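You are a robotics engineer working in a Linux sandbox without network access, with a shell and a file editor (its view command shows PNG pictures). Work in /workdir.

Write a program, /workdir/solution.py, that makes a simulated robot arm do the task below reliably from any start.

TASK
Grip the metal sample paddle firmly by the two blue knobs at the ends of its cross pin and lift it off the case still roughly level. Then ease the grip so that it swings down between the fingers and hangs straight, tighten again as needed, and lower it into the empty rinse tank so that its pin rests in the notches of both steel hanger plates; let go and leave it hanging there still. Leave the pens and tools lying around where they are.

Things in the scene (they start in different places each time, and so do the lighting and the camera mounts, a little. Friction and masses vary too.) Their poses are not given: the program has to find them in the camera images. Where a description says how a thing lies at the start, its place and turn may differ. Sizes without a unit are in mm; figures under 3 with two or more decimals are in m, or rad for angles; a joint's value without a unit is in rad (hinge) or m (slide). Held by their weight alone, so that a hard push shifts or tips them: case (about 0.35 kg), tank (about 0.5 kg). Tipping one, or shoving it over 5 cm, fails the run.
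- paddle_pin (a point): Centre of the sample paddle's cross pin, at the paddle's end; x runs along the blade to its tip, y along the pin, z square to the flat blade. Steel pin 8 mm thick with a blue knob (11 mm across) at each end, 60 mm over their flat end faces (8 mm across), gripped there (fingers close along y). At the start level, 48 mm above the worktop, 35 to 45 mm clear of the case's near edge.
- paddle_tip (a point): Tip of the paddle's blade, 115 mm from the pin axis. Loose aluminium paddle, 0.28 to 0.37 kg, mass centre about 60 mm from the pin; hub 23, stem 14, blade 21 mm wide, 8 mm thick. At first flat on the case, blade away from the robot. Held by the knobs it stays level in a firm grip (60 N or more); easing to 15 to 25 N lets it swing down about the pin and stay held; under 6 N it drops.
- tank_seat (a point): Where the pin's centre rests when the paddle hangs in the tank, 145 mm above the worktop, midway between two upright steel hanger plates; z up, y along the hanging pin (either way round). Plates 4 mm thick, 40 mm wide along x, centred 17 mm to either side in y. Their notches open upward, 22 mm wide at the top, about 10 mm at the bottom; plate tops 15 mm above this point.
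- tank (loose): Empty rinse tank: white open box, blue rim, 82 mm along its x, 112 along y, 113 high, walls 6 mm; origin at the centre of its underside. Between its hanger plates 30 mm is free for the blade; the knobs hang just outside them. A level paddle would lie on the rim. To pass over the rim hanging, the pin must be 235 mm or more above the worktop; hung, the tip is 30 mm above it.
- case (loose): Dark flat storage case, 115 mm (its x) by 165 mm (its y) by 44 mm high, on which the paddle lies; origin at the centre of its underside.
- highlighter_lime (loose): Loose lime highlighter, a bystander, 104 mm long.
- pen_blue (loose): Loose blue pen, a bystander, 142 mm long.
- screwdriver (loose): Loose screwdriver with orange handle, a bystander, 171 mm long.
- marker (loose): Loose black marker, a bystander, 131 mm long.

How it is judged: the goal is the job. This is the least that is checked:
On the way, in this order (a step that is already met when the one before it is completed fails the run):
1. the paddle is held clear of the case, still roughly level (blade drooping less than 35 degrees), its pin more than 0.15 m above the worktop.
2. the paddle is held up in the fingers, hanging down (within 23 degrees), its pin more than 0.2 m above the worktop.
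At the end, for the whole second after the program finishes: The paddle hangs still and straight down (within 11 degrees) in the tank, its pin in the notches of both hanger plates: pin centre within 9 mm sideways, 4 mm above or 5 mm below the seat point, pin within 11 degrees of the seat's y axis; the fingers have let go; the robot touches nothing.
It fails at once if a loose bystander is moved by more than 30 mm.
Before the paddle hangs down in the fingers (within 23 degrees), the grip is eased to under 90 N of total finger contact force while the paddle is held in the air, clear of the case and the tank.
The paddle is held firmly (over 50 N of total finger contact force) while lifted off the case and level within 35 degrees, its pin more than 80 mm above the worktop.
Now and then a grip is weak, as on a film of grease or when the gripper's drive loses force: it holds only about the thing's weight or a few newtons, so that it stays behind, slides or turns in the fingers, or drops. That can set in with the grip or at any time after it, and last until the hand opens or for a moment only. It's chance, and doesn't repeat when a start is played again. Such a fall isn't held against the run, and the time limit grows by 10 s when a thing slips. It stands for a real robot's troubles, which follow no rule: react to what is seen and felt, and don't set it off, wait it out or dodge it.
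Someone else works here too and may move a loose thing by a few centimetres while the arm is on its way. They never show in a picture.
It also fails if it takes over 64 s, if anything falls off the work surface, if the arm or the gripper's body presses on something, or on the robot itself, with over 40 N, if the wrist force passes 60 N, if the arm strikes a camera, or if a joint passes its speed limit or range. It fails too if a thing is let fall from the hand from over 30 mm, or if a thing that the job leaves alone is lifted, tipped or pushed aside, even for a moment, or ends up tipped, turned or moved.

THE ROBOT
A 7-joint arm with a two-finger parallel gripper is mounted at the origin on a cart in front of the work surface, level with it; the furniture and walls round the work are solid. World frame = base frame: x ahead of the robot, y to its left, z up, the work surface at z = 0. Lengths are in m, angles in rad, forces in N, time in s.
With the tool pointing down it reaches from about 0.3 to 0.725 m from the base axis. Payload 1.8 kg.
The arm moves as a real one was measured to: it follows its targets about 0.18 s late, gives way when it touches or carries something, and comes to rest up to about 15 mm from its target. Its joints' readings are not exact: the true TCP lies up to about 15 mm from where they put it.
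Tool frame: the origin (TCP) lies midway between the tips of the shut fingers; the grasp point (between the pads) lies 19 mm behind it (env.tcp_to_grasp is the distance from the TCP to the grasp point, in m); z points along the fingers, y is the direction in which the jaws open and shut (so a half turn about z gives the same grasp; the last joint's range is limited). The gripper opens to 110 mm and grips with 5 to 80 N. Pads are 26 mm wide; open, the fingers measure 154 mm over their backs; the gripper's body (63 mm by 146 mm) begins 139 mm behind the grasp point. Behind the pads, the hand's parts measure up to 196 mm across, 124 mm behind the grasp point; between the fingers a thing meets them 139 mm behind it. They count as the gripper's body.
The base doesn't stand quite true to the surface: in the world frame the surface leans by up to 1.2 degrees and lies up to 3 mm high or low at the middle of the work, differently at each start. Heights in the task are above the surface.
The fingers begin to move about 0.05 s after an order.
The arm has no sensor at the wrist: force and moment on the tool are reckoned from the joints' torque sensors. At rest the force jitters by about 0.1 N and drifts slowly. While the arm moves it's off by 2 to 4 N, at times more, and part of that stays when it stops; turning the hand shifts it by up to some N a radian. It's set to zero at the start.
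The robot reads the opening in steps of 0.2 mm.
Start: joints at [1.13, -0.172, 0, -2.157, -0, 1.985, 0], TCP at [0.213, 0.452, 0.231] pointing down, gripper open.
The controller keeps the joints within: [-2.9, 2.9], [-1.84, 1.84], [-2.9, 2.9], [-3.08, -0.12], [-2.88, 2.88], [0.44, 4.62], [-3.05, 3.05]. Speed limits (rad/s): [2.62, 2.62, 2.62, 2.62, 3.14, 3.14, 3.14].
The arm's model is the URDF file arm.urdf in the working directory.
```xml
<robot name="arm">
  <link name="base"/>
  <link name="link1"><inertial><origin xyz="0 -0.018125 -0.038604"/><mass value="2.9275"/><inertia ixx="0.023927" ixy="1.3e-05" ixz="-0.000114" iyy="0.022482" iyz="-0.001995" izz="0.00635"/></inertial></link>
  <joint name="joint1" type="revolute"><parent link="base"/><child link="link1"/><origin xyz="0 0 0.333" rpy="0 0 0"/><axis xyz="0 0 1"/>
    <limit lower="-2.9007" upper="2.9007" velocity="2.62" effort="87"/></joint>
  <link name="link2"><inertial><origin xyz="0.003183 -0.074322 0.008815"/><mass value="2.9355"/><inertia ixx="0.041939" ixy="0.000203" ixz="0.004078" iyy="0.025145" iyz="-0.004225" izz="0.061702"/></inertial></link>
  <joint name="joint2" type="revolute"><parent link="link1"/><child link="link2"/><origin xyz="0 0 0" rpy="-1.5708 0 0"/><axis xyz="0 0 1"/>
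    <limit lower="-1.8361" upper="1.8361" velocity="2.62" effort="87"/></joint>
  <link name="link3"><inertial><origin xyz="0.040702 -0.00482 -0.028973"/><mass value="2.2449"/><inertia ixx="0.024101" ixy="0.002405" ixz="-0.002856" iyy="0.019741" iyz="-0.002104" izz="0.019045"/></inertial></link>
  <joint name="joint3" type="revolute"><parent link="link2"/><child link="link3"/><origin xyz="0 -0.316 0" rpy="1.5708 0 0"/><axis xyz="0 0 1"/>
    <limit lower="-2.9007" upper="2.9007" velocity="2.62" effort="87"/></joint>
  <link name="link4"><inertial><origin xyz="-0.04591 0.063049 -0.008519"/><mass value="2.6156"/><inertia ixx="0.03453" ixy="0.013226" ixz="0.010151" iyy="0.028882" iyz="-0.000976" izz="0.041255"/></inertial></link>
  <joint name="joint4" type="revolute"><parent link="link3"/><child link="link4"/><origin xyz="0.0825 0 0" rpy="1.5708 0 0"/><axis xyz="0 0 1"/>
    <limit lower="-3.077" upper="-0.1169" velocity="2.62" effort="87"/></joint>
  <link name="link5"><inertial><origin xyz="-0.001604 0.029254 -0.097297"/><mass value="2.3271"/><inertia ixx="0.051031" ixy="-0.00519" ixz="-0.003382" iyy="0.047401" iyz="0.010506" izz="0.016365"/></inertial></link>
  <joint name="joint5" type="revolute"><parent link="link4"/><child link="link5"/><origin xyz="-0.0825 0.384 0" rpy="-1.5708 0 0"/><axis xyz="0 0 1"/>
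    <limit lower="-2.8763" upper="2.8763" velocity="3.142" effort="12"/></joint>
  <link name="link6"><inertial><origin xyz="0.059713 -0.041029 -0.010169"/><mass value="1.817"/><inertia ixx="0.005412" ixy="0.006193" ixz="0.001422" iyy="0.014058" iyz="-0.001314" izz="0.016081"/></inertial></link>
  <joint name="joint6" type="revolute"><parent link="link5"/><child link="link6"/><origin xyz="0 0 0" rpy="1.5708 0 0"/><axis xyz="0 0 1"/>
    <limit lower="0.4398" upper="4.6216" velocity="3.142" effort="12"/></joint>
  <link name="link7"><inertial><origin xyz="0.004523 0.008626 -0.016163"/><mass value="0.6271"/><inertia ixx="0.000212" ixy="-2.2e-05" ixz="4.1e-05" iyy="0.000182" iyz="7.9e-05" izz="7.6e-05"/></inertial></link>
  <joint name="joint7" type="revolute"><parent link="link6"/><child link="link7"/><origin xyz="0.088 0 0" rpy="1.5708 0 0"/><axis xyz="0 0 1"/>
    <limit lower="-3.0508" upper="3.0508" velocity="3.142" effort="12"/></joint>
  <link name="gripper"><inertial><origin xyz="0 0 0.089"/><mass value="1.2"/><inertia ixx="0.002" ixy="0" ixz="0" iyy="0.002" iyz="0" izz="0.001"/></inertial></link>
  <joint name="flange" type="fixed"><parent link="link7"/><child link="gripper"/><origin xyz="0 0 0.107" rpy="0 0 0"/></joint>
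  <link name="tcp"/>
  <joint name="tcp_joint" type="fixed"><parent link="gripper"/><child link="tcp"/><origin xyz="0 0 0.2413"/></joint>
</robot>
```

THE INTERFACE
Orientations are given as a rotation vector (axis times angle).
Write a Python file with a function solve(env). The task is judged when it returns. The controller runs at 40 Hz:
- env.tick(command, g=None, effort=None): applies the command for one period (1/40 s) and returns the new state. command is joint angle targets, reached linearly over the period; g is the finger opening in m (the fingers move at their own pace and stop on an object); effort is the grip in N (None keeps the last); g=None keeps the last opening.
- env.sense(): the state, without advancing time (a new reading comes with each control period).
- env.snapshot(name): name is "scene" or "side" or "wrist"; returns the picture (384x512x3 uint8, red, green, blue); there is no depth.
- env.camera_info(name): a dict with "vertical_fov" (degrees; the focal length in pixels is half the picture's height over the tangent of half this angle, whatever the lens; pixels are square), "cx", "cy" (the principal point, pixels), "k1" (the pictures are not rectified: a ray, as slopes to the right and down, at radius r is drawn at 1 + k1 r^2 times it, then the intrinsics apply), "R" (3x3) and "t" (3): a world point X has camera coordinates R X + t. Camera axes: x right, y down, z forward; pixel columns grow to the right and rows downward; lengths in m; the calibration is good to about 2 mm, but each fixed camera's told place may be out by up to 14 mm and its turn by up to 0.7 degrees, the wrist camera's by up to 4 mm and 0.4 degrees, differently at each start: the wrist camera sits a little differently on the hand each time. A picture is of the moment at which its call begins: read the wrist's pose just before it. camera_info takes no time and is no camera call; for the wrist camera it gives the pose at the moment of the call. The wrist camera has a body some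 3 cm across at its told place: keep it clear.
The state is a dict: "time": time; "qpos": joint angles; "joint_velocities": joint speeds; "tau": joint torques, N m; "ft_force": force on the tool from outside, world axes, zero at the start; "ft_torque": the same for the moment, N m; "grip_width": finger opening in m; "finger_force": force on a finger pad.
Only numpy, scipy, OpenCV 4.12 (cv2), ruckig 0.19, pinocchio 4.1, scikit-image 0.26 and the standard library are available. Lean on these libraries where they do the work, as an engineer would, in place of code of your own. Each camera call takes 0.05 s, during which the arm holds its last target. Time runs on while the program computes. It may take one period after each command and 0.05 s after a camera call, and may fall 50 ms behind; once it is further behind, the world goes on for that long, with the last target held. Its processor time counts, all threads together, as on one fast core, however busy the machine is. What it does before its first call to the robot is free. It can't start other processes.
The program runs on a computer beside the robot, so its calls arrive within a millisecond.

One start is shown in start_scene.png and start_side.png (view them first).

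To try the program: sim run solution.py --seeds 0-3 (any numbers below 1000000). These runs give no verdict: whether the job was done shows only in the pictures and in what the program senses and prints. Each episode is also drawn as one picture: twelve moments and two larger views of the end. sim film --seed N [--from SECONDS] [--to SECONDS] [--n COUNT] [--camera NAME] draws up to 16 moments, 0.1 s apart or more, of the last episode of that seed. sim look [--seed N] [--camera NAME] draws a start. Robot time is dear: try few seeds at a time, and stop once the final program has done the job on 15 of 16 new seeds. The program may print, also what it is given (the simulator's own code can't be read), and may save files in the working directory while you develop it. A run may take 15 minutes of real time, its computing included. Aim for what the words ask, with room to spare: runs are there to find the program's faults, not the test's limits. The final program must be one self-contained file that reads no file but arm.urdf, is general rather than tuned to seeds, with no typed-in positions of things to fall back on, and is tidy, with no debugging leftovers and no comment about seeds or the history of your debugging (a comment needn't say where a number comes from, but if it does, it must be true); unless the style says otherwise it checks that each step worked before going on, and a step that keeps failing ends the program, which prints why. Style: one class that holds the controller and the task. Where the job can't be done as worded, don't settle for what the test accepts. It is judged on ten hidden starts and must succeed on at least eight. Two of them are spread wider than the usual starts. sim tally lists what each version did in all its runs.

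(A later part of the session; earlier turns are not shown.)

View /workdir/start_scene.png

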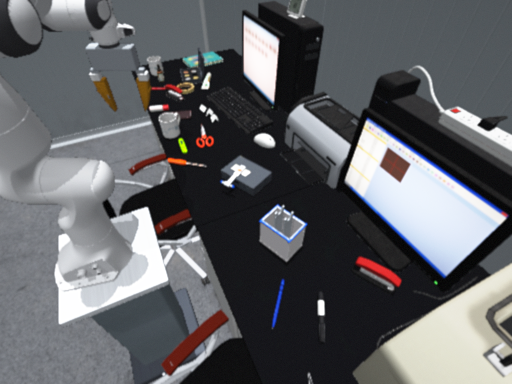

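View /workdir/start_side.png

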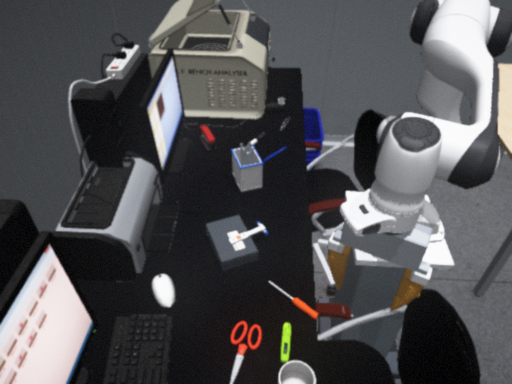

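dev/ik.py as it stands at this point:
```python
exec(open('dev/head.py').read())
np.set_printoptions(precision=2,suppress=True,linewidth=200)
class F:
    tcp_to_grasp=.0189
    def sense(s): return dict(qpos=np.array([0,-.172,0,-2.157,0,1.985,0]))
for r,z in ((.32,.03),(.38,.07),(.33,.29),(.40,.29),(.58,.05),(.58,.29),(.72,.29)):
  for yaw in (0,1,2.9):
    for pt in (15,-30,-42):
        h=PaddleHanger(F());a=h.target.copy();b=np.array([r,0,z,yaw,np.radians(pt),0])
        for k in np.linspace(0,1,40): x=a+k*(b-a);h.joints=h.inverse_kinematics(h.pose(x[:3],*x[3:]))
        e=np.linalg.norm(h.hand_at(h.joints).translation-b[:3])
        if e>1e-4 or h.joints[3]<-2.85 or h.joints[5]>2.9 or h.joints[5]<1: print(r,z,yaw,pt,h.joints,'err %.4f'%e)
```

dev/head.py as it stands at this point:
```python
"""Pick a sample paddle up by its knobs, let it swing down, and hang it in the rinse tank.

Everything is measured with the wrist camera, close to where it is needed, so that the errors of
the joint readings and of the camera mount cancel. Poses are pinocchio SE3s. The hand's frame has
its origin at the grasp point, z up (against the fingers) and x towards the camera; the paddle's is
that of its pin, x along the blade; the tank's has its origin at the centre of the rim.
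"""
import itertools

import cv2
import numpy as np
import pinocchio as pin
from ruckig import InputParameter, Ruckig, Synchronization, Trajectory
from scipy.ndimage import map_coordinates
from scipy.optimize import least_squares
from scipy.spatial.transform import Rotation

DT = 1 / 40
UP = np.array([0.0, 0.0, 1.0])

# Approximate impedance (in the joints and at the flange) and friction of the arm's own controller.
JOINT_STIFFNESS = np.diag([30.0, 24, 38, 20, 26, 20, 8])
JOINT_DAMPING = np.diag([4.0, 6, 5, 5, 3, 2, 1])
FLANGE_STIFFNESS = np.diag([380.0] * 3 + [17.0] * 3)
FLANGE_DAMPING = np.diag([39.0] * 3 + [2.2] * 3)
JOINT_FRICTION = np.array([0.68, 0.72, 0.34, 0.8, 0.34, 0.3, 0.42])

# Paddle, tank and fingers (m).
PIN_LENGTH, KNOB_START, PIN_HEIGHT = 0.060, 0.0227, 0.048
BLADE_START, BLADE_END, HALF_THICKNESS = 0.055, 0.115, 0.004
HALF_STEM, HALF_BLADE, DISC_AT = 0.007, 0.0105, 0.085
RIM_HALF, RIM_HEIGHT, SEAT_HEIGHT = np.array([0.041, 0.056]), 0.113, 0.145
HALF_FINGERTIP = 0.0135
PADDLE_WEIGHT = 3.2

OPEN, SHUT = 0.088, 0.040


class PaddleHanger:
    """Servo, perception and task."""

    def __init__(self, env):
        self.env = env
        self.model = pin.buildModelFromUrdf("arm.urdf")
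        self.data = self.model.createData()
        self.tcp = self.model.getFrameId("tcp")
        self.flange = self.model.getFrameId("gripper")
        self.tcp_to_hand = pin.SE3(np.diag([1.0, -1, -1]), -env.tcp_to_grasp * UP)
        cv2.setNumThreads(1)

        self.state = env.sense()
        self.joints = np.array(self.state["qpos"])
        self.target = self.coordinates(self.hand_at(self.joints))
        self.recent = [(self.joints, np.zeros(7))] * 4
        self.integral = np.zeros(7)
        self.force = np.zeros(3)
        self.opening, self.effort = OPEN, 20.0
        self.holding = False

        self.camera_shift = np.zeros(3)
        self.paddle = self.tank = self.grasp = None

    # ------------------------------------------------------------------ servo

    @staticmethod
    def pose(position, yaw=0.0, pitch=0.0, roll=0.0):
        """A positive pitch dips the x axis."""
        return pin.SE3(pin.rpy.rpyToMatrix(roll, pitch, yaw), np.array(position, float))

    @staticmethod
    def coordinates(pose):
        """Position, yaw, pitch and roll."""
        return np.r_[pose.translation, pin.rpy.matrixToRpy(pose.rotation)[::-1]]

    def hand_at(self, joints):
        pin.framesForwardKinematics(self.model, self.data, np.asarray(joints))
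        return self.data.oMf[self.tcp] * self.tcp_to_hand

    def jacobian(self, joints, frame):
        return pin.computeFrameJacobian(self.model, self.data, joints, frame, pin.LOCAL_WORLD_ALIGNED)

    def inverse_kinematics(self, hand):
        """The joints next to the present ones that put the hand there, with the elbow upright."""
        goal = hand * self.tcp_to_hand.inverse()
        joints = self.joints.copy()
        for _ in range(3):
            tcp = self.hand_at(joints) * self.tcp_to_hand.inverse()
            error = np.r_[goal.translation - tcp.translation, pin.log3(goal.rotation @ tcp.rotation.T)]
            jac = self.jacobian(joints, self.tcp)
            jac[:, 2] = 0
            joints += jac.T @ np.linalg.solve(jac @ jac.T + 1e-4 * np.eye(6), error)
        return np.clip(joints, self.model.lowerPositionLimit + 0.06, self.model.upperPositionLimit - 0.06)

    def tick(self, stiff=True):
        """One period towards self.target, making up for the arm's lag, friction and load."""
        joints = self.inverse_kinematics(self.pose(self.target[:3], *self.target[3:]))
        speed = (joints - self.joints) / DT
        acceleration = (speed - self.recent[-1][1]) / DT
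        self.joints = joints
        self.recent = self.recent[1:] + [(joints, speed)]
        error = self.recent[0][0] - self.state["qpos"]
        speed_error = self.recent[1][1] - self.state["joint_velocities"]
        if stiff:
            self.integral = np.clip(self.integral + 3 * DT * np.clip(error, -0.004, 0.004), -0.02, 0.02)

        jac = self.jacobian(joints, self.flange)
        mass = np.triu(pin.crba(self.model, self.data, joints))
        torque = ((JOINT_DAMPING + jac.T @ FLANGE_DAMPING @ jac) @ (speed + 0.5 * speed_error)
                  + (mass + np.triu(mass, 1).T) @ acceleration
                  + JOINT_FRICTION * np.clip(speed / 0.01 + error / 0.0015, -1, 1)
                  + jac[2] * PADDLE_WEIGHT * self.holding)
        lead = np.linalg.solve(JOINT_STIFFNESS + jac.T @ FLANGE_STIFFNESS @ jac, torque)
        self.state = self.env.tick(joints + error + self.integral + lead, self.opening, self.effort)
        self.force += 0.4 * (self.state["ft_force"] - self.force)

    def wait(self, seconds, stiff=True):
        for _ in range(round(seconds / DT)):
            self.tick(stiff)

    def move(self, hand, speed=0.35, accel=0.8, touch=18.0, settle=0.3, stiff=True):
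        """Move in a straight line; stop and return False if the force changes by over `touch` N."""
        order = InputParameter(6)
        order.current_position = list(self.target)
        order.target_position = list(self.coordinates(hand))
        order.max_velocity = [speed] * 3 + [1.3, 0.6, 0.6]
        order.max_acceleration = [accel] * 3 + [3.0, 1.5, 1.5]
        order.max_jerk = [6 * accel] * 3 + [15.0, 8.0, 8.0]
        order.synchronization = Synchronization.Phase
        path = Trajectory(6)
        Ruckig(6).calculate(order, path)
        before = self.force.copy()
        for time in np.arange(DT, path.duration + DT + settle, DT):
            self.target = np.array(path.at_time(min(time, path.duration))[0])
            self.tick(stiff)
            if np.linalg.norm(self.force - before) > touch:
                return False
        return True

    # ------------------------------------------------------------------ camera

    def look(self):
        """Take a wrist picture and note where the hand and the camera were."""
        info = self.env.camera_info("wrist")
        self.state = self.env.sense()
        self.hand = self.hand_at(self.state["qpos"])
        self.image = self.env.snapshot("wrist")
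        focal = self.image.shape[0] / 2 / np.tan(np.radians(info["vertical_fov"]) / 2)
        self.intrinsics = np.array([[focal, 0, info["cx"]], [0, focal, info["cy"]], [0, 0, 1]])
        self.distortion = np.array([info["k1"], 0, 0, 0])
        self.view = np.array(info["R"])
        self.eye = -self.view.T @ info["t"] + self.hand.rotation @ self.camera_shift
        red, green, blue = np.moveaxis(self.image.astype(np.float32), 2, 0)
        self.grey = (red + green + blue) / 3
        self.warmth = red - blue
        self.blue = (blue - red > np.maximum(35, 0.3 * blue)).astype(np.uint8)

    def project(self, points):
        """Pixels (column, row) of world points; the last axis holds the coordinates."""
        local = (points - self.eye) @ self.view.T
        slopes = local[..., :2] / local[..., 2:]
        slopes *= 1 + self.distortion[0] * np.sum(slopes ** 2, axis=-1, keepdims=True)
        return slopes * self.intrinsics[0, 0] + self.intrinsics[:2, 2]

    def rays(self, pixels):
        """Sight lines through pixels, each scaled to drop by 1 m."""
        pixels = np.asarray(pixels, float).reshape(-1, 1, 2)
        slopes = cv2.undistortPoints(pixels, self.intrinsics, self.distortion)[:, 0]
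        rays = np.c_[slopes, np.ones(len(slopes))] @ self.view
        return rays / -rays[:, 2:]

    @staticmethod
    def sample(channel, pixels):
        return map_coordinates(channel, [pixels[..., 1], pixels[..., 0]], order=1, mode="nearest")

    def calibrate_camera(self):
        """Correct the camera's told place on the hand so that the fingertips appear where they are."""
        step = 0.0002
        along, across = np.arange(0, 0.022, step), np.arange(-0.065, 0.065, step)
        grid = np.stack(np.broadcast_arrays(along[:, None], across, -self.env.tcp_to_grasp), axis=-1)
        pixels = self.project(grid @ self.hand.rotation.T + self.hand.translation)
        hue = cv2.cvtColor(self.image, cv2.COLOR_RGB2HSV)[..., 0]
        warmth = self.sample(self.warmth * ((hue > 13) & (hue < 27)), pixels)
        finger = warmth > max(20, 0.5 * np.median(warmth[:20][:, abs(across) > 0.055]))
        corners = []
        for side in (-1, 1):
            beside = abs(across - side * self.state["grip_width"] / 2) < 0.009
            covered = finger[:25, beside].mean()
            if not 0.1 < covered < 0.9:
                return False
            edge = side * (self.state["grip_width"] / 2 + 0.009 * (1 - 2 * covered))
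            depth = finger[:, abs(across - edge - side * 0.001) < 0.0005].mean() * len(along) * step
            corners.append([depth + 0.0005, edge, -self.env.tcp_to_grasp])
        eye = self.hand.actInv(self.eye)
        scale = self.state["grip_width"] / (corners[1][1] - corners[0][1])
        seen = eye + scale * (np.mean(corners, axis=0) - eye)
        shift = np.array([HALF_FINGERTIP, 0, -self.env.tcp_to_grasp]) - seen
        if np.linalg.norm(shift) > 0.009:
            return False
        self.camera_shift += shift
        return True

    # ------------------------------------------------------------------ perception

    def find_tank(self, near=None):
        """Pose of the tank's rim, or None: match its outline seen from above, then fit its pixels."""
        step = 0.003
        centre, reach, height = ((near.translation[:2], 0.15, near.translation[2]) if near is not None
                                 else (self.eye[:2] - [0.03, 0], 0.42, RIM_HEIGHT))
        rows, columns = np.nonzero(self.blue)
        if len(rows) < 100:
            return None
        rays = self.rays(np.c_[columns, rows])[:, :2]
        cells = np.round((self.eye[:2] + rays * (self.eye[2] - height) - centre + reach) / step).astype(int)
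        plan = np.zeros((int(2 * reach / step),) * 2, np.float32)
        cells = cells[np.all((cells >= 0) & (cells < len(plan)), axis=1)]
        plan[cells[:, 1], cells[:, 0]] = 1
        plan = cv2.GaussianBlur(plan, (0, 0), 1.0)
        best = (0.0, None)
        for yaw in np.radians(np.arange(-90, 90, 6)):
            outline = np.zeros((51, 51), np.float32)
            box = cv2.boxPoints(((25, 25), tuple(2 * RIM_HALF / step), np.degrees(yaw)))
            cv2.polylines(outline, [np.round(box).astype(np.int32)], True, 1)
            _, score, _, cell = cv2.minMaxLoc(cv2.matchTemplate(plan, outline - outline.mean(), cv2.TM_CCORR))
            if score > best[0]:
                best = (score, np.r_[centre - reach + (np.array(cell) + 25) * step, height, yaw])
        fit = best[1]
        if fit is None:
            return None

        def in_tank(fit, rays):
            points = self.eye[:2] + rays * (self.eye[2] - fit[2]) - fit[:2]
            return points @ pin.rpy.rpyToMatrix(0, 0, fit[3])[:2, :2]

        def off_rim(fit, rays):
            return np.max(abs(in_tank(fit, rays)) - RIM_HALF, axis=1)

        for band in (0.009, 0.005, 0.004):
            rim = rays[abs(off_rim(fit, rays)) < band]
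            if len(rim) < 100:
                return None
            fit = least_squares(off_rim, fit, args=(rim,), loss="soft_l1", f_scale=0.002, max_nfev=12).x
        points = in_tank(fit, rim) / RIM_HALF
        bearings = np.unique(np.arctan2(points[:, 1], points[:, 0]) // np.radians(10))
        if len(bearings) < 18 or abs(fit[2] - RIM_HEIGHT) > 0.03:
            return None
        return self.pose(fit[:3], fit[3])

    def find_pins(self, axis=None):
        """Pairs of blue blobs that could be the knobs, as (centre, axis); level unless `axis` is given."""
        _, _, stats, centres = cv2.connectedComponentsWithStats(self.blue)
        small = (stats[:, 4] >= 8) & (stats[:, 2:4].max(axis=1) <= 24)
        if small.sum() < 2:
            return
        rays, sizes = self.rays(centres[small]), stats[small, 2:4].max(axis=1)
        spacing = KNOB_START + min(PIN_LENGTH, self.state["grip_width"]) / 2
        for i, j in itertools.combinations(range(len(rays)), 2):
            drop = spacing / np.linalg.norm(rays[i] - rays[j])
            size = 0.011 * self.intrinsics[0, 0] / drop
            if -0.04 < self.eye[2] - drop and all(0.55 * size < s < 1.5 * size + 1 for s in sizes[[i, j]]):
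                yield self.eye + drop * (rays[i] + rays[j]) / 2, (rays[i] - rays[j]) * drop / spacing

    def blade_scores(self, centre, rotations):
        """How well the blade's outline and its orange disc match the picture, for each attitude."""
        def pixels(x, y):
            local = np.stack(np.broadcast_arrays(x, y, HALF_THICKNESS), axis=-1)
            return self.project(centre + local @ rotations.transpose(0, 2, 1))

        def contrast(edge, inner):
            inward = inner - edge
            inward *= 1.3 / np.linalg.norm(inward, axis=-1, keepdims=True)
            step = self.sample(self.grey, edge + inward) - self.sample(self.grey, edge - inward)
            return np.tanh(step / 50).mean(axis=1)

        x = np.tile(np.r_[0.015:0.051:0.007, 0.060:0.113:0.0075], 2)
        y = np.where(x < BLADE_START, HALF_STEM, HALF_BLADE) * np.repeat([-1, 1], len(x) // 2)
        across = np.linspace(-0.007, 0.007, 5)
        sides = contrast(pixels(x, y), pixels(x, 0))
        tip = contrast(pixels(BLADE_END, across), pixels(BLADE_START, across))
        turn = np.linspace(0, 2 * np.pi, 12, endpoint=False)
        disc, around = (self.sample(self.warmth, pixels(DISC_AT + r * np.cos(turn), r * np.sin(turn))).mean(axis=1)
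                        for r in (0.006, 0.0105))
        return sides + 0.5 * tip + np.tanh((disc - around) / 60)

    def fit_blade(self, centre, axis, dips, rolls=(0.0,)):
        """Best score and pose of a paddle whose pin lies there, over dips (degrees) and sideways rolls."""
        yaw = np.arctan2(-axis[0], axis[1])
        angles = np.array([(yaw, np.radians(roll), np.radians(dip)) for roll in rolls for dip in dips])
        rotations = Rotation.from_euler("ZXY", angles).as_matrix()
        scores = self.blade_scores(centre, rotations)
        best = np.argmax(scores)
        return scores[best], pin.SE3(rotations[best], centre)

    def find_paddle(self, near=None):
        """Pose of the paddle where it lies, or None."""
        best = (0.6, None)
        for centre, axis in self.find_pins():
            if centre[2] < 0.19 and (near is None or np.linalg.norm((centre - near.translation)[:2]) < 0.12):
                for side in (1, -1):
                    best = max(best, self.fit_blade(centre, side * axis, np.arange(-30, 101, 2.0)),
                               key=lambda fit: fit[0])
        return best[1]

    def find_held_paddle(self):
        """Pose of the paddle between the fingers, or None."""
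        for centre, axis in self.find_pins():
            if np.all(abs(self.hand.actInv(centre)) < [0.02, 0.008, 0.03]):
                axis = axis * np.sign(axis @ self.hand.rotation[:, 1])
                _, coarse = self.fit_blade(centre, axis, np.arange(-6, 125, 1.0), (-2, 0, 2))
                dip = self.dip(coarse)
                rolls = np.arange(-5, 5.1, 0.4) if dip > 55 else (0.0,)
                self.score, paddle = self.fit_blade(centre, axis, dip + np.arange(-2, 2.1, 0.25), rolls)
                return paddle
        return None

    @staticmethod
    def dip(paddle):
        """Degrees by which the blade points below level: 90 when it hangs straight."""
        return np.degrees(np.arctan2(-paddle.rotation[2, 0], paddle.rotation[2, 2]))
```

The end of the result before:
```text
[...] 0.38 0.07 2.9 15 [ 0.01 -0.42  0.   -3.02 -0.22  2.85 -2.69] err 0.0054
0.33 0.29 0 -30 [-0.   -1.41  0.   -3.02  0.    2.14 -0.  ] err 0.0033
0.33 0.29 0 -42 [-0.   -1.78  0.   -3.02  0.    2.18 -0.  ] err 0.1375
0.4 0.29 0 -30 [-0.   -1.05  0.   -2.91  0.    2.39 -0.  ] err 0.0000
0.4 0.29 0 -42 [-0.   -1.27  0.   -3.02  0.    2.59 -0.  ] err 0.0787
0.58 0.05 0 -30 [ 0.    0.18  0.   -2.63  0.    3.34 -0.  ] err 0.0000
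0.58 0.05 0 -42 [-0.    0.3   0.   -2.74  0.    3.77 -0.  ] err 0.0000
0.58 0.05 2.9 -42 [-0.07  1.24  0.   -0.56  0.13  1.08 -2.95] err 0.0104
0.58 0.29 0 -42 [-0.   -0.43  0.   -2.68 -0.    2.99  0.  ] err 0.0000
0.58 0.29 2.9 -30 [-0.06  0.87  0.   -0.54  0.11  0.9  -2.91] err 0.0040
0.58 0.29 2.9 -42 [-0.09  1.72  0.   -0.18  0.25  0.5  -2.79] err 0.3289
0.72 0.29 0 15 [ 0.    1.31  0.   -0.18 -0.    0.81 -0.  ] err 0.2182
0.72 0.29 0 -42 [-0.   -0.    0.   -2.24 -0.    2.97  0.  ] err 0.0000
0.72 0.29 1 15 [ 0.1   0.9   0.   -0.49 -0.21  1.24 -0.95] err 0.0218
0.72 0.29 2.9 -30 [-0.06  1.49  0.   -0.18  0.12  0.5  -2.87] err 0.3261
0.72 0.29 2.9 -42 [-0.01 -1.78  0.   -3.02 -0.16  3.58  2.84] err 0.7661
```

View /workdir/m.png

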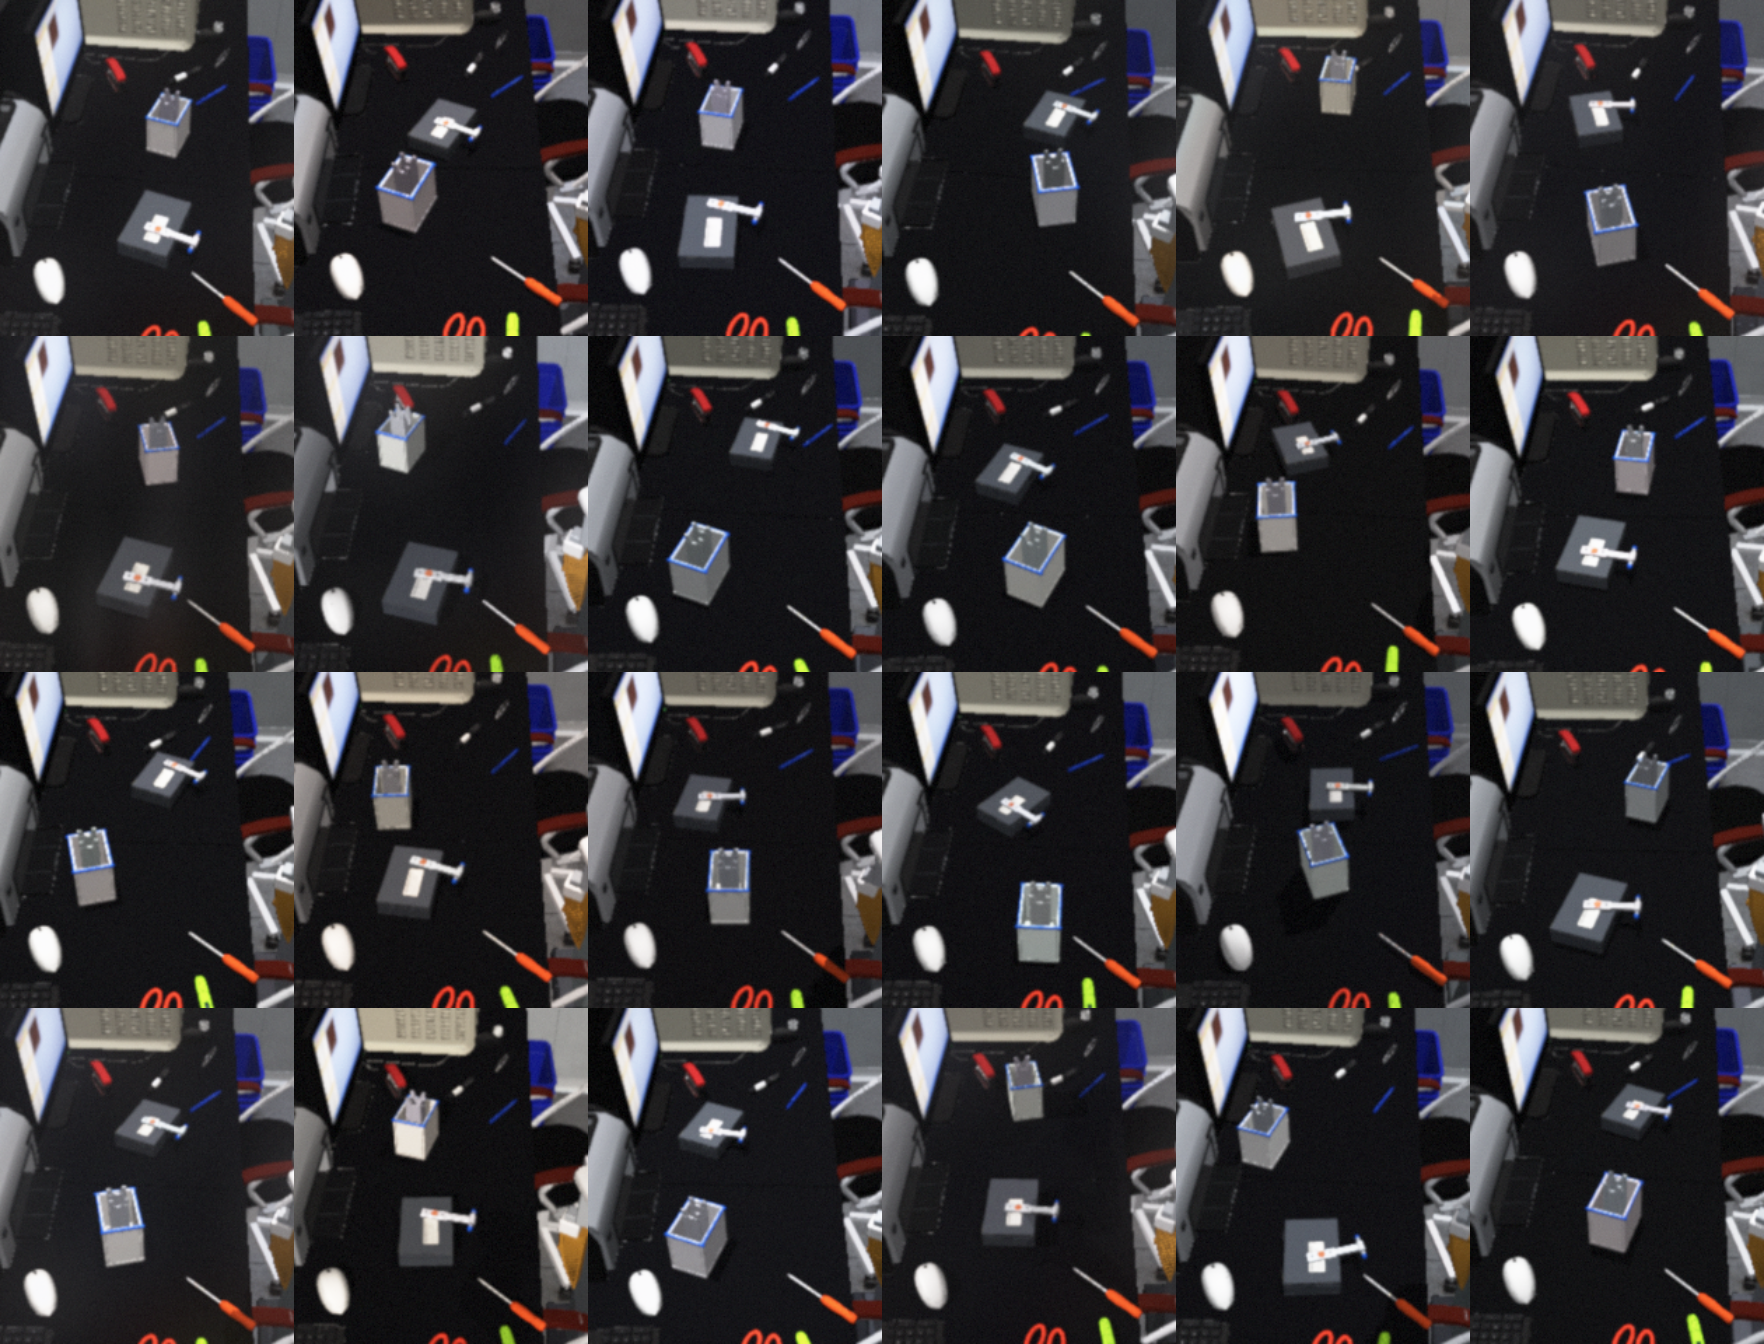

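```bash
cd /workdir; python3 - <<'E'
s=open('dev/head.py').read()
def rep(a,b):
    global s
    assert s.count(a)==1,a
    s=s.replace(a,b)
rep('''that of its pin, x along the blade; the tank's has its origin at the centre of the rim.
''','''that of its pin, x along the blade; the tank's has its origin at the centre of the rim.

The soft pads twist like a spring under the level paddle's weight, enough for the blade to droop by
some 45 degrees in the firmest grip. So the hand grips leaning forward and leans back as it lifts.
''')
rep('''OPEN, SHUT = 0.088, 0.040
''','''# Finger openings (m), grips (N), and how fast the grip is eased and tightened (N/s).
OPEN, SHUT = 0.082, 0.040
FIRM, CARRY, EASED = 80.0, 60.0, (18.0, 14.0, 11.0)
EASE_RATE, TIGHTEN_RATE = 30.0, 250.0

WIND_UP = np.radians(46)                # the lean back that takes up the pads' twist
MAX_DROOP = 27                          # degrees
CARRY_HEIGHT = 0.295                    # of the pin: the hanging tip clears the hanger plates
REACH_AHEAD = 0.755                     # the hand and its camera stay this side of the furniture
VIEWPOINTS = [(0.44, 0.0), (0.52, 0.0), (0.36, -0.16), (0.36, 0.16), (0.54, 0.2), (0.54, -0.2)]
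VIEW_HEIGHT = 0.38
ATTEMPTS = 5
''')
rep('''        self.opening, self.effort = OPEN, 20.0
''','''        self.opening = OPEN
        self.effort = self.wanted_effort = EASED[0]
''')
rep('''        self.camera_shift = np.zeros(3)
        self.paddle = self.tank = self.grasp = None
''','''        self.camera_shift = np.zeros(3)
        self.calibrated = False
        self.paddle = self.tank = None
        self.rest = None        # where the paddle lay on the case
        self.grasp = None       # the paddle's pose in the hand
        self.swung = False      # it has been lifted level and has swung down
''')
rep('''    def hand_at(self''','''    @staticmethod
    def heading(pose):
        """Yaw of a pose, from its y axis, so that it holds for a hanging paddle too."""
        return np.arctan2(-pose.rotation[0, 1], pose.rotation[1, 1])

    def hand_at(self''')
rep('''    def inverse_kinematics(self, hand):
        """The joints next to the present ones that put the hand there, with the elbow upright."""
        goal = hand * self.tcp_to_hand.inverse()
        joints = self.joints.copy()
        for _ in range(3):''','''    def inverse_kinematics(self, hand, joints, steps=2):
        """The joints next to the given ones that put the hand there, with the elbow upright."""
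        goal = hand * self.tcp_to_hand.inverse()
        for _ in range(steps):''')
rep('''            joints += jac.T @ np.linalg.solve(jac @ jac.T + 1e-4 * np.eye(6), error)
''','''            step = jac.T @ np.linalg.solve(jac @ jac.T + 1e-4 * np.eye(6), error)
            joints = joints + step / max(1.0, abs(step).max() / 0.2)
''')
rep('''    def tick(self, stiff=True):
        """One period towards self.target, making up for the arm's lag, friction and load."""
        joints = self.inverse_kinematics(self.pose(self.target[:3], *self.target[3:]))
        speed = (joints - self.joints) / DT
        acceleration = (speed - self.recent[-1][1]) / DT
''','''    def wrist_target(self, hand):
        """The hand's coordinates, with the yaw unwrapped into the last joint's range."""
        target = self.coordinates(hand)
        bearing = np.arctan2(target[1], target[0])
        target[3] = bearing + np.clip((target[3] - bearing + np.pi) % (2 * np.pi) - np.pi, -2.95, 2.95)
        return target

    def reachable(self, hand):
        """Whether the arm takes this pose neither folded up nor stretched out, clear of the furniture."""
        target = self.wrist_target(hand)
        hand = self.pose(target[:3], *target[3:])
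        bearing = np.arctan2(target[1], target[0])
        joints = self.inverse_kinematics(hand, np.array([bearing, 0, 0, -2.2, 0, 2.2, bearing - target[3]]), 14)
        ahead = max(hand.act(np.array(corner))[0] for corner in ([0.085, 0, 0.21], [0.05, 0, 0.38], [-0.05, 0, 0.38]))
        return (np.linalg.norm(pin.log6(hand.actInv(self.hand_at(joints))).vector) < 0.002
                and -2.84 < joints[3] < -0.8 and ahead < REACH_AHEAD)

    def tick(self, stiff=True):
        """One period towards self.target, making up for the arm's lag, friction and load."""
        joints = self.inverse_kinematics(self.pose(self.target[:3], *self.target[3:]), self.joints)
        speed = np.clip((joints - self.joints) / DT, -1.7, 1.7)
        joints = self.joints + speed * DT
        acceleration = np.clip((speed - self.recent[-1][1]) / DT, -4, 4)
''')
rep('''        self.state = self.env.tick(joints + error + self.integral + lead, self.opening, self.effort)
''','''        command = np.clip(joints + error + self.integral + lead,
                          self.model.lowerPositionLimit + 0.02, self.model.upperPositionLimit - 0.02)
        self.effort += np.clip(self.wanted_effort - self.effort, -EASE_RATE * DT, TIGHTEN_RATE * DT)
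        self.state = self.env.tick(command, self.opening, self.effort)
''')
a=s.index("    def wait(self");b=s.index("    # ------------------------------------------------------------------ camera")
s=s[:a]+'''    def check_grip(self):
        if self.holding and self.state["grip_width"] < SHUT + 0.004:
            self.holding = False
            raise RuntimeError("the paddle slipped out of the fingers")

    def wait(self, seconds, stiff=True):
        for _ in range(round(seconds / DT)):
            self.tick(stiff)
            self.check_grip()

    def move(self, hand, speed=0.35, accel=0.8, touch=None, settle=0.3, stiff=True):
        """Move in a straight line. With `touch`, stop at that upward force and return True."""
        order = InputParameter(6)
        order.current_position = list(self.target)
        order.target_position = list(self.wrist_target(hand))
        order.max_velocity = [speed] * 3 + [1.2, 0.7, 0.7]
        order.max_acceleration = [accel] * 3 + [3.0, 1.6, 1.6]
        order.max_jerk = [6 * accel] * 3 + [15.0, 9.0, 9.0]
        order.synchronization = Synchronization.Phase
        path = Trajectory(6)
        Ruckig(6).calculate(order, path)
        before, time, pace = self.force.copy(), 0.0, 1.0
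        while time < path.duration + settle and pace > 0:
            time += pace * DT
            self.target = np.array(path.at_time(min(time, path.duration))[0])
            self.tick(stiff)
            push = self.force - before
            if touch is not None and push[2] > touch:
                self.give_way()
                return True
            if np.linalg.norm(push) > 25:
                self.give_way()
                raise RuntimeError("the hand ran into something")
            if self.holding and self.state["grip_width"] < SHUT + 0.004:
                pace -= 0.125
        self.check_grip()
        return False

    def give_way(self):
        """Take the place where the hand has been stopped as its target."""
        self.target[:3] = self.hand_at(self.state["qpos"]).translation
        self.joints = self.inverse_kinematics(self.pose(self.target[:3], *self.target[3:]), self.joints)
        self.recent = [(self.joints, np.zeros(7))] * 4

    def rise(self, distance, **how):
        return self.move(self.pose(self.target[:3] + distance * UP, *self.target[3:]), **how)

    def set_fingers(self, opening, seconds, stiff=True):
        for self.opening in np.linspace(self.state["grip_width"], opening, round(seconds / DT) + 1)[1:]:
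            self.tick(stiff)

    def let_go(self):
        self.set_fingers(PIN_LENGTH + 0.002, 0.4, stiff=False)
        self.holding = False
        self.effort = self.wanted_effort = EASED[0]
        self.set_fingers(OPEN, 0.15, stiff=False)
        self.wait(0.15, stiff=False)

'''+s[b:]
a=s.index("    def blade_scores");
s=s[:a]+'''    def blade_scores(self, centre, rotations, on_dark):
        """How well the blade's outline and its orange disc match the picture, for each attitude."""
        def pixels(x, y):
            local = np.stack(np.broadcast_arrays(x, y, HALF_THICKNESS), axis=-1)
            return self.project(centre + local @ rotations.transpose(0, 2, 1))

        def contrast(edge, inner):
            inward = inner - edge
            inward *= 1.3 / np.linalg.norm(inward, axis=-1, keepdims=True)
            step = np.tanh((self.sample(self.grey, edge + inward) - self.sample(self.grey, edge - inward)) / 50)
            return (step if on_dark else abs(step)).mean(axis=1)

        def warmth(along, across):
            turn = np.linspace(0, 2 * np.pi, 12, endpoint=False)
            return self.sample(self.warmth, pixels(DISC_AT + along * np.cos(turn), across * np.sin(turn))).mean(axis=1)

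        x = np.tile(np.r_[0.015:0.051:0.007, 0.060:0.113:0.0075], 2)
        y = np.where(x < BLADE_START, HALF_STEM, HALF_BLADE) * np.repeat([-1, 1], len(x) // 2)
        across = np.linspace(-0.007, 0.007, 5)
        sides = contrast(pixels(x, y), pixels(x, 0))
        tip = contrast(pixels(BLADE_END, across), pixels(BLADE_START, across))
        disc = (warmth(0.003, 0.003) + warmth(0.007, 0.007)) / 2 - warmth(0.013, 0.0105)
        return sides + 0.4 * tip + 2 * np.tanh(disc / 80)

    def fit_blade(self, centre, axis, dips, rolls=(0.0,), on_dark=True):
        """Best score and pose of a paddle whose pin lies there, over dips and sideways rolls in degrees."""
        yaw = np.degrees(np.arctan2(-axis[0], axis[1]))
        angles = [(yaw, roll, dip) for roll in rolls for dip in dips]
        rotations = Rotation.from_euler("ZXY", angles, degrees=True).as_matrix()
        scores = self.blade_scores(centre, rotations, on_dark)
        best = np.argmax(scores)
        return scores[best], pin.SE3(rotations[best], centre)

    def find_paddle(self, near=None):
        """Pose of the paddle where it lies, or None."""
        fits = [self.fit_blade(centre, side * axis, np.arange(-30, 101, 2.0))
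                for centre, axis in self.find_pins() for side in (1, -1)
                if centre[2] < 0.19 and (near is None or np.linalg.norm((centre - near.translation)[:2]) < 0.12)]
        return max(fits + [(0.7, None)], key=lambda fit: fit[0])[1]

    def find_pin_near(self, frame, bounds):
        """Centre and axis of the pin if it lies within the bounds of a frame's origin, along its y."""
        for centre, axis in self.find_pins():
            along = axis @ frame.rotation[:, 1]
            if np.all(abs(frame.actInv(centre)) < bounds) and abs(along) > 0.95:
                return centre, axis * np.sign(along)
        return None

    def find_held_pin(self):
        """Look for the pin between the fingers; give its centre and axis."""
        for _ in range(3):
            self.look()
            found = self.find_pin_near(self.hand, [0.02, 0.008, 0.03])
            if found is not None:
                return found
            self.wait(0.1)
        raise RuntimeError("the knobs are not between the fingers")

    def find_held_paddle(self, dips=np.arange(-10, 115, 1.5)):
        """Look at the paddle in the fingers, and note how it sits in them."""
        centre, axis = self.find_held_pin()
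        dip = self.dip(self.fit_blade(centre, axis, dips, (-2.5, 0, 2.5), on_dark=False)[1])
        rolls = np.arange(-5, 5.1, 0.4) if dip > 65 else (0.0,)
        paddle = self.fit_blade(centre, axis, dip + np.arange(-2, 2.1, 0.4), rolls, on_dark=False)[1]
        self.grasp = self.hand.actInv(paddle)
        return paddle

    @staticmethod
    def dip(paddle):
        """Degrees by which the blade points below level: 90 when it hangs straight."""
        return np.degrees(np.arctan2(-paddle.rotation[2, 0], paddle.rotation[2, 2]))

    def seat(self, above=0.0):
        """The pose of a paddle that hangs straight in the tank, raised by `above`."""
        return self.tank * self.pose((SEAT_HEIGHT - RIM_HEIGHT + above) * UP, pitch=np.pi / 2)

    def off_seat(self, centre):
        return self.tank.actInv(centre) - (SEAT_HEIGHT - RIM_HEIGHT) * UP

    def update_tank(self):
        """Find the tank again in the last picture, turned so that its x points away from the robot."""
        tank = self.find_tank(self.tank)
        if tank is None and self.tank is not None:
            tank = self.find_tank()
        if tank is None:
            return False
        ahead = tank.translation * [1, 1, 0] if self.tank is None else self.tank.rotation[:, 0]
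        self.tank = tank if tank.rotation[:, 0] @ ahead > 0 else tank * self.pose(np.zeros(3), np.pi)
        return True

    # ------------------------------------------------------------------ task

    def search(self, first=()):
        """Look down from one viewpoint after another until the paddle and the tank are known."""
        self.paddle = None
        for place in [*first, *VIEWPOINTS]:
            self.move(self.pose([*place, VIEW_HEIGHT]), 0.45, 1.0)
            self.look()
            if not self.calibrated and self.calibrate_camera():
                self.calibrated = True
                self.look()
            self.update_tank()
            if self.paddle is None:
                self.paddle = self.find_paddle()
            if self.paddle is not None and self.tank is not None:
                return
        raise RuntimeError(f"the {'paddle' if self.paddle is None else 'tank'} is nowhere to be seen")

    def grip_lean(self):
        """How far forward the hand leans to grip, so that the arm can lean it back by WIND_UP."""
        centre, yaw = self.paddle.translation, self.heading(self.paddle)
        on_case = (self.rest is None or np.linalg.norm(centre - self.rest.translation) < 0.05
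                   and abs(centre[2] - self.rest.translation[2]) < 0.012)
        if self.swung or not on_case:
            return 0.0
        leans = [lean for lean in np.radians([16, 20, 12, 24, 8, 28, 4, 32, 36, 0])
                 if self.reachable(self.pose(centre, yaw, lean))]
        return next((lean for lean in leans if self.reachable(self.pose(centre + 0.02 * UP, yaw, lean - WIND_UP))),
                    max(leans, default=0.0))

    def approach(self):
        """Bring the open fingers round the knobs, following the paddle if it is moved."""
        lean = self.grip_lean()
        heights = [max(0.045, 0.22 - self.paddle.translation[2]), 0.045, 0.0]
        stage = 0
        for _ in range(9):
            aim = self.paddle.translation
            hand = self.pose(aim + heights[stage] * UP, self.heading(self.paddle), lean)
            if stage < 2:
                self.move(hand, settle=0.15 + 0.15 * stage)
            elif self.move(hand, 0.1 if lean else 0.035, touch=7.0):
                self.rise(0.0015, settle=0.15)
            self.look()
            paddle = self.find_paddle(self.paddle)
            if paddle is None:
                raise RuntimeError("the paddle is no longer where it was seen")
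            self.paddle = paddle
            x, y, z = self.hand.actInv(paddle.translation)
            square = abs(self.hand.rotation[:, 1] @ paddle.rotation[:, 1]) > np.cos(np.radians(12))
            if stage == 2 and square and abs(x) < 0.004 and abs(y) < 0.002 and -0.016 < z < 0.007:
                return
            shift = np.linalg.norm((paddle.translation - aim)[:2])
            if stage == 2 and shift > 0.006:
                self.rise(heights[1], settle=0)
            stage = min(stage + 1, 2) if square and shift < (0.03, 0.008, 0.006)[stage] else min(stage, 1)
        raise RuntimeError("the fingers could not be brought round the knobs")

    def grip(self):
        self.approach()
        if self.rest is None:
            self.rest = self.paddle
        self.set_fingers(PIN_LENGTH - 0.004, 0.3)
        self.opening, self.wanted_effort = SHUT, FIRM
        self.wait(0.45)
        if not SHUT + 0.004 < self.state["grip_width"] < PIN_LENGTH + 0.002:
            raise RuntimeError("the fingers did not close on the knobs")
        if self.state["finger_force"] < 0.75 * FIRM:
            raise RuntimeError("the grip is weak")
        self.find_held_paddle()
        self.holding = True

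    def lean_back(self, position, lean):
        """The hand at this position, leaning back as far towards `lean` as the arm allows."""
        poses = [self.pose(position, self.target[3], pitch) for pitch in np.arange(lean, 0.7, 0.035)]
        return next(filter(self.reachable, poses), self.pose(position, *self.target[3:]))

    def lift(self):
        """Lift the paddle to the carrying height; it is kept level unless it has had its swing."""
        start = self.target[:3].copy()
        top = np.r_[start[:2], self.tank.translation[2] - RIM_HEIGHT + CARRY_HEIGHT]
        if self.swung or self.dip(self.paddle) > 60:
            self.rise(top[2] - start[2], speed=0.15, accel=0.5)
            if not self.swung:
                raise RuntimeError("the paddle has to lie level first")
            return
        seated = self.grasp.translation.copy()
        lean = max(self.target[4] - WIND_UP, np.radians(-42))
        self.move(self.lean_back(start + 0.02 * UP, lean), 0.1, 0.5, settle=0)
        for position in (start + 0.075 * UP, top):
            self.move(self.lean_back(position, lean), 0.2, 0.5, settle=0.15)
            droop = self.dip(self.find_held_paddle())
            if droop > MAX_DROOP or np.linalg.norm(self.grasp.translation - seated) > 0.008:
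                raise RuntimeError(f"the paddle gave way in the grip and droops by {droop:.0f} degrees")
            lean -= np.radians(np.clip(droop - 14, 0, 8))
        print(f"lifted, drooping by {droop:.0f} degrees")

    def measure_hang(self):
        """Note how the hanging paddle sits in the hand, as the mean over a swing; give its dip."""
        grasps = []
        for _ in range(6):
            self.find_held_paddle(np.arange(50, 103, 1.5))
            grasps.append(self.grasp)
            self.wait(DT)
        self.grasp = pin.SE3(Rotation.from_matrix([grasp.rotation for grasp in grasps]).mean().as_matrix(),
                             np.median([grasp.translation for grasp in grasps], axis=0))
        return self.dip(self.hand * self.grasp)

    def swing(self):
        """Ease the grip slowly until the paddle hangs, stand the hand upright, and tighten again."""
        self.wanted_effort = EASED[0]
        while self.effort > 38:
            self.wait(DT)
        stretched = np.linalg.norm(self.tank.translation[:2]) > 0.70
        self.move(self.pose(self.target[:3], self.target[3], np.radians(-4) * stretched))
        for self.wanted_effort in EASED:
            while self.effort > self.wanted_effort:
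                self.wait(DT)
            self.wait(0.15)
            dip = self.measure_hang()
            if abs(dip - 90) < 4:
                break
        self.wanted_effort = CARRY
        self.wait(0.3)
        dip = self.measure_hang()
        if abs(dip - 90) > 12:
            raise RuntimeError(f"the paddle will not hang straight: it points {dip:.0f} degrees down")
        self.swung = True
        print(f"swung down to {dip:.0f} degrees")

    def sight_seat(self):
        """Measure the held pin and the tank in one picture; give the pin's offset from the seat."""
        self.look()
        found = self.find_pin_near(self.hand * pin.SE3(np.eye(3), self.grasp.translation), [0.012, 0.005, 0.022])
        if found is not None:
            self.grasp.translation = self.hand.actInv(found[0])
        if not self.update_tank():
            raise RuntimeError("the tank is no longer to be seen")
        return self.off_seat(self.hand.act(self.grasp.translation))

    def lower(self):
        """Lower the blade between the plates in stages, until the pin lies in the notches."""
        clear = CARRY_HEIGHT - SEAT_HEIGHT
        stages = [clear, clear - 0.012, 0.085, 0.03, 0.005]
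        stage = 0
        self.move(self.seat(clear) * self.grasp.inverse(), 0.3, 0.7)
        for _ in range(14):
            before = self.tank
            offset = self.sight_seat()
            turn = abs(self.heading(self.tank.actInv(self.hand * self.grasp)))
            if stage > 1 and np.linalg.norm((self.tank.translation - before.translation)[:2]) > 0.006:
                stage = 0
                self.rise(clear - offset[2], speed=0.12)
                continue
            if abs(offset[0]) < 0.003 and abs(offset[1]) < 0.0015 and turn < 0.035:
                stage += 1
            if stage == len(stages):
                break
            speed, touch = (0.07, 8.0) if stage else (0.2, None)
            if self.move(self.seat(stages[stage]) * self.grasp.inverse(), speed, 0.5, touch):
                if stage == len(stages) - 1:
                    break
                print("the paddle caught on the tank")
                self.rise(clear - self.sight_seat()[2], speed=0.12)
                self.swing()
                stage = 0
        else:
            raise RuntimeError("the paddle could not be lowered between the plates")
        self.move(self.seat(-0.003) * self.grasp.inverse(), 0.02, 0.3, touch=5.0, settle=0.2, stiff=False)
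        offset = self.sight_seat()
        if np.any(abs(offset) > [0.005, 0.005, 0.006]):
            raise RuntimeError(f"the pin stopped {np.round(offset * 1000)} mm from its seat")

    def hangs_in_tank(self):
        """Whether the last picture shows the pin in the notches."""
        return (self.update_tank() and
                self.find_pin_near(self.tank * self.pose((SEAT_HEIGHT - RIM_HEIGHT) * UP), [0.006, 0.006, 0.008]) is not None)

    def watch_it_settle(self):
        """From above the tank, check that the paddle hangs in it and wait until it is still."""
        self.move(self.tank * self.pose(0.10 * UP), 0.2)
        for _ in range(20):
            self.look()
            if not self.hangs_in_tank():
                raise RuntimeError("the pin does not lie in the notches")
            corners = self.project(np.array([self.seat().act(np.array([x, y, z])) for x in (0.02, BLADE_END)
                                             for y in (-0.012, 0.012) for z in (-0.01, 0.015)]))
            left, top, width, height = cv2.boundingRect(corners.astype(np.float32))
            frames = [cv2.GaussianBlur(self.env.snapshot("wrist")[top:top + height, left:left + width].astype(np.float32),
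                                       (0, 0), 1.2) for _ in range(8)]
            if np.percentile(np.std(frames, axis=0), 99) < 3:
                return
        raise RuntimeError("the paddle does not come to rest")

    def lay_back(self):
        """Lay the held paddle on the case again: its tip first, then the pin down in an arc about it."""
        dip = np.radians(self.dip(self.find_held_paddle()))
        yaw = self.heading(self.rest)
        tip = self.pose(self.rest.translation, yaw).act(np.array([BLADE_END + 0.005, 0, 0]))

        def hand(dip, above=0.0):
            centre = self.pose(tip, yaw, dip).act(np.array([-BLADE_END, 0, 0])) + above * UP
            return self.pose(centre, yaw) * pin.SE3(np.eye(3), -self.grasp.translation)

        if np.linalg.norm((self.target[:3] - self.rest.translation)[:2]) > 0.04:
            self.rise(CARRY_HEIGHT - self.target[2], speed=0.15)
            self.move(hand(np.pi / 2, CARRY_HEIGHT - BLADE_END - PIN_HEIGHT))
            dip = np.radians(self.dip(self.find_held_paddle()))
        dip = np.clip(dip + self.target[4] * -0.6, 0, np.pi / 2)
        self.move(hand(dip, 0.01), 0.2, settle=0)
        self.wanted_effort = 30.0
        for angle in np.linspace(dip, 0, 2 + int(dip / 0.5))[1:]:
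            self.move(hand(angle), 0.15, touch=15.0, settle=0)
        self.wait(0.2, stiff=False)

    def recover(self):
        """Get back to an open hand above the work; give the place to look first for the paddle."""
        if self.holding:
            self.lay_back()
        self.let_go()
        place = self.target[:2].copy()
        self.move(self.pose([*place, max(self.target[2], 0.24)], self.target[3]), settle=0)
        return place

    def attempt(self, first_look):
        self.search(first_look)
        if not (self.swung and self.hangs_in_tank()):
            self.grip()
            self.lift()
            self.swing()
            self.lower()
            self.let_go()
        self.watch_it_settle()

    def run(self):
        for attempt in range(ATTEMPTS):
            try:
                self.attempt([self.recover()] if attempt else [])
                print(f"done at {self.env.sense()['time']:.1f} s: the paddle hangs still in the tank")
                return
            except RuntimeError as trouble:
                print(f"at {self.state['time']:.1f} s: {trouble}")
        print(f"giving up after {ATTEMPTS} attempts")


def solve(env):
    PaddleHanger(env).run()
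'''
rep('''    def find_pins(self, axis=None):
        """Pairs of blue blobs that could be the knobs, as (centre, axis); level unless `axis` is given."""''','''    def find_pins(self):
        """Pairs of blue blobs that could be the knobs of a level pin, as (centre, axis)."""''')
open('solution.py','w').write(s)
E
cat > dev/trace.py <<'E'

# ---- development tracing ----
import sys as _sys
np.set_printoptions(precision=1,suppress=True,linewidth=200)
def _show(T):
    if T is None: return 'None'
    y=T.rotation[:,1]; return '%s y%.1f r%.1f d%.1f'%(T.translation*1e3,np.degrees(np.arctan2(-y[0],y[1])),np.degrees(np.arcsin(y[2])),PaddleHanger.dip(T))
def _wrap(n,f):
    o=getattr(PaddleHanger,n)
    def w(s,*a,**k):
        s.env.tag=n; s.env.phase=n if n in('grip','lift','swing','lower','lay_back','search','let_go') else getattr(s.env,'phase','')
        r=o(s,*a,**k); m=f(s,r)
        if m and VERB: print(' %.1f'%s.state['time'],n,m)
        return r
    setattr(PaddleHanger,n,w)
VERB=1
_wrap('calibrate_camera',lambda s,r:f'{r} {s.camera_shift*1e3}')
_wrap('search',lambda s,r:f'{_show(s.paddle)} T {_show(s.tank)}')
_wrap('grip_lean',lambda s,r:'%.0f'%np.degrees(r))
_wrap('approach',lambda s,r:f'{_show(s.paddle)} in hand {_show(s.hand.actInv(s.paddle))}')
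_wrap('grip',lambda s,r:_show(s.grasp))
_wrap('lift',lambda s,r:_show(s.grasp)+' lean %.0f'%np.degrees(s.target[4]))
_wrap('measure_hang',lambda s,r:_show(s.grasp)+' e%.0f'%s.effort)
_wrap('sight_seat',lambda s,r:f'{r*1e3} g {s.grasp.translation*1e3} T {_show(s.tank)[:30]} F {s.force}')
_wrap('hangs_in_tank',lambda s,r:f'{r} '+str([s.off_seat(c)*1e3 for c,a in s.find_pins() if np.linalg.norm(s.off_seat(c))<.05]))
for _n in ('swing','lower','lay_back','let_go'): _wrap(_n,lambda s,r:None)
E
cat solution.py dev/trace.py dev/rec.py > dev/run.py; sim run dev/run.py --seeds 3-4
```

```text
seed 3: ran (31.27 s, 0.82 s of it while the program computed)
  peaks (forces smoothed over 0.04 s; joint_speed as a share of its limit): {'wrist_N': 7.17, 'joint_speed': 0.69}; upsets: ['tank was moved 25 mm at 18.2 s']
  printed:
     1.9 calibrate_camera True [-1.  -0.7 -2.8]
     2.0 search [ 484.3 -132.1   57.5] y-2.3 r-0.0 d-2.0 T [507.3 224.8 118. ] y-15.6 r0.0 d0.0
     2.0 grip_lean 16
     5.7 approach [ 481.1 -134.    46.9] y-2.3 r0.0 d2.0 in hand [-0.2  0.5 -0.3] y0.5 r-0.1 d-13.9
     6.5 grip [0.3 0.1 0.8] y0.3 r-0.1 d-17.4
    lifted, drooping by 1 degrees
     11.1 lift [0.8 0.  1.9] y0.1 r-0.1 d31.1 lean -30
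     14.8 measure_hang [-0.5  0.2 -1.5] y0.5 r-0.2 d80.8 e18
     15.5 measure_hang [-0.6  0.1 -1.8] y0.4 r-0.2 d80.6 e14
     16.2 measure_hang [-0.6  0.1 -1.7] y0.4 r-0.2 d80.7 e11
     17.0 measure_hang [ 0.   0.  -0.3] y0.4 r-0.1 d80.9 e60
    swung down to 81 degrees
     19.1 sight_seat [ 20.2 -23.9 156.2] g [ 0.2 -0.1  0.1] T [494.9 251.  112.2] y-15.7 r0. F [ 0.  -1.5 -5.7]
     20.1 sight_seat [  1.3  -0.2 151.5] g [ 0.3 -0.   0.1] T [494.2 251.2 110.7] y-16.0 r0. F [ 0.5 -0.6 -4.1]
     21.0 sight_seat [  0.   -0.7 137.8] g [ 0.2  0.  -0.1] T [494.6 251.3 110.8] y-15.9 r0. F [ 0.3 -2.5 -5.7]
     22.4 sight_seat [ 0.7 -0.2 84.2] g [ 0.   0.  -0.3] T [494.  251.5 111.1] y-15.7 r0. F [ 0.3 -2.1 -4.9]
     23.9 sight_seat [-3.9 -0.2 22. ] g [-3.  -0.1 -6. ] T [494.  251.6 113.4] y-15.8 r0. F [-0.1 -1.7 -5.6]
     24.6 sight_seat [ 2.4  0.4 34.1] g [-1.4 -0.3 -2.9] T [493.6 251.6 112.5] y-15.9 r0. F [-0.5 -1.2 -5.3]
     25.7 sight_seat [ 2.8 -0.2  8.5] g [ 0.3 -0.   0.5] T [493.1 252.1 111.9] y-15.6 r0. F [ 0.2 -2.9 -5.1]
     26.4 sight_seat [ 2.  -0.2  4.6] g [ 0.2 -0.   0.4] T [492.9 251.9 111.7] y-15.4 r0. F [-0.4 -2.9  0.4]
     28.2 hangs_in_tank True [array([0.6, 0.1, 5. ])]
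     28.7 hangs_in_tank True [array([ 0.9, -0.1,  4.5])]
    done at 29.1 s: the paddle hangs still in the tank
    saved data/r_2194206.pkl
seed 4: ran (40.1 s, 0.3 s of it while the program computed)
  peaks (forces smoothed over 0.04 s; joint_speed as a share of its limit): {'wrist_N': 15.71, 'joint_speed': 0.49}
  printed:
     1.9 calibrate_camera True [-2.  -0.6  0.3]
     2.0 search [427.2 205.5  58.4] y-17.0 r0.0 d0.0 T [ 518.4 -170.9  120.8] y-15.2 r0.0 d0.0
     2.0 grip_lean 16
     5.8 approach [425.1 212.   50.7] y-16.8 r0.0 d2.0 in hand [-1.  -0.2 -2. ] y-0.6 r0.1 d-13.9
    at 6.6 s: the grip is weak
     9.7 search [428.8 211.6  56.2] y-16.5 r0.0 d4.0 T [ 520.8 -164.9  121.2] y-15.0 r0.0 d0.0
     9.7 grip_lean 16
     13.4 approach [426.  211.9  51.9] y-16.8 r-0.0 d2.0 in hand [-0.5  0.2  0.3] y-0.1 r-0.0 d-13.9
    at 14.2 s: the fingers did not close on the knobs
     17.3 search [428.7 211.4  56.6] y-16.8 r0.0 d6.0 T [ 520.7 -165.6  120.2] y-15.0 r0.0 d0.0
     17.3 grip_lean 16
     21.0 approach [426.3 211.6  52.4] y-16.5 r0.0 d0.0 in hand [-0.6  0.1 -0.3] y-0.2 r0.0 d-15.9
    at 21.8 s: the fingers did not close on the knobs
     24.9 search [421.3 226.4  13.2] y-11.1 r0.0 d48.0 T [ 520.6 -165.3  121. ] y-15.1 r0.0 d0.0
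     24.9 grip_lean 0
     29.3 approach [418.9 228.3  12.7] y-11.5 r0.0 d48.0 in hand [ -1.3  -1.2 -12.9] y-0.5 r-0.0 d48.0
    at 30.1 s: the fingers did not close on the knobs
     33.2 search [398.2 218.4   5.7] y-23.8 r0.0 d-26.0 T [ 520.7 -163.7  121.9] y-15.2 r0.0 d0.0
     33.2 grip_lean 0
     37.7 approach [397.3 221.1  13.7] y-22.7 r-0.0 d80.0 in hand [ -0.4  -0.3 -12.2] y0.5 r-0.0 d80.0
    at 38.5 s: the fingers did not close on the knobs
    giving up after 5 attempts
    saved data/r_2194203.pkl
seed 3 drawn, picture: /workdir/pics/film_7_3.png
seed 4 drawn, picture: /workdir/pics/film_7_4.png
2 run
```

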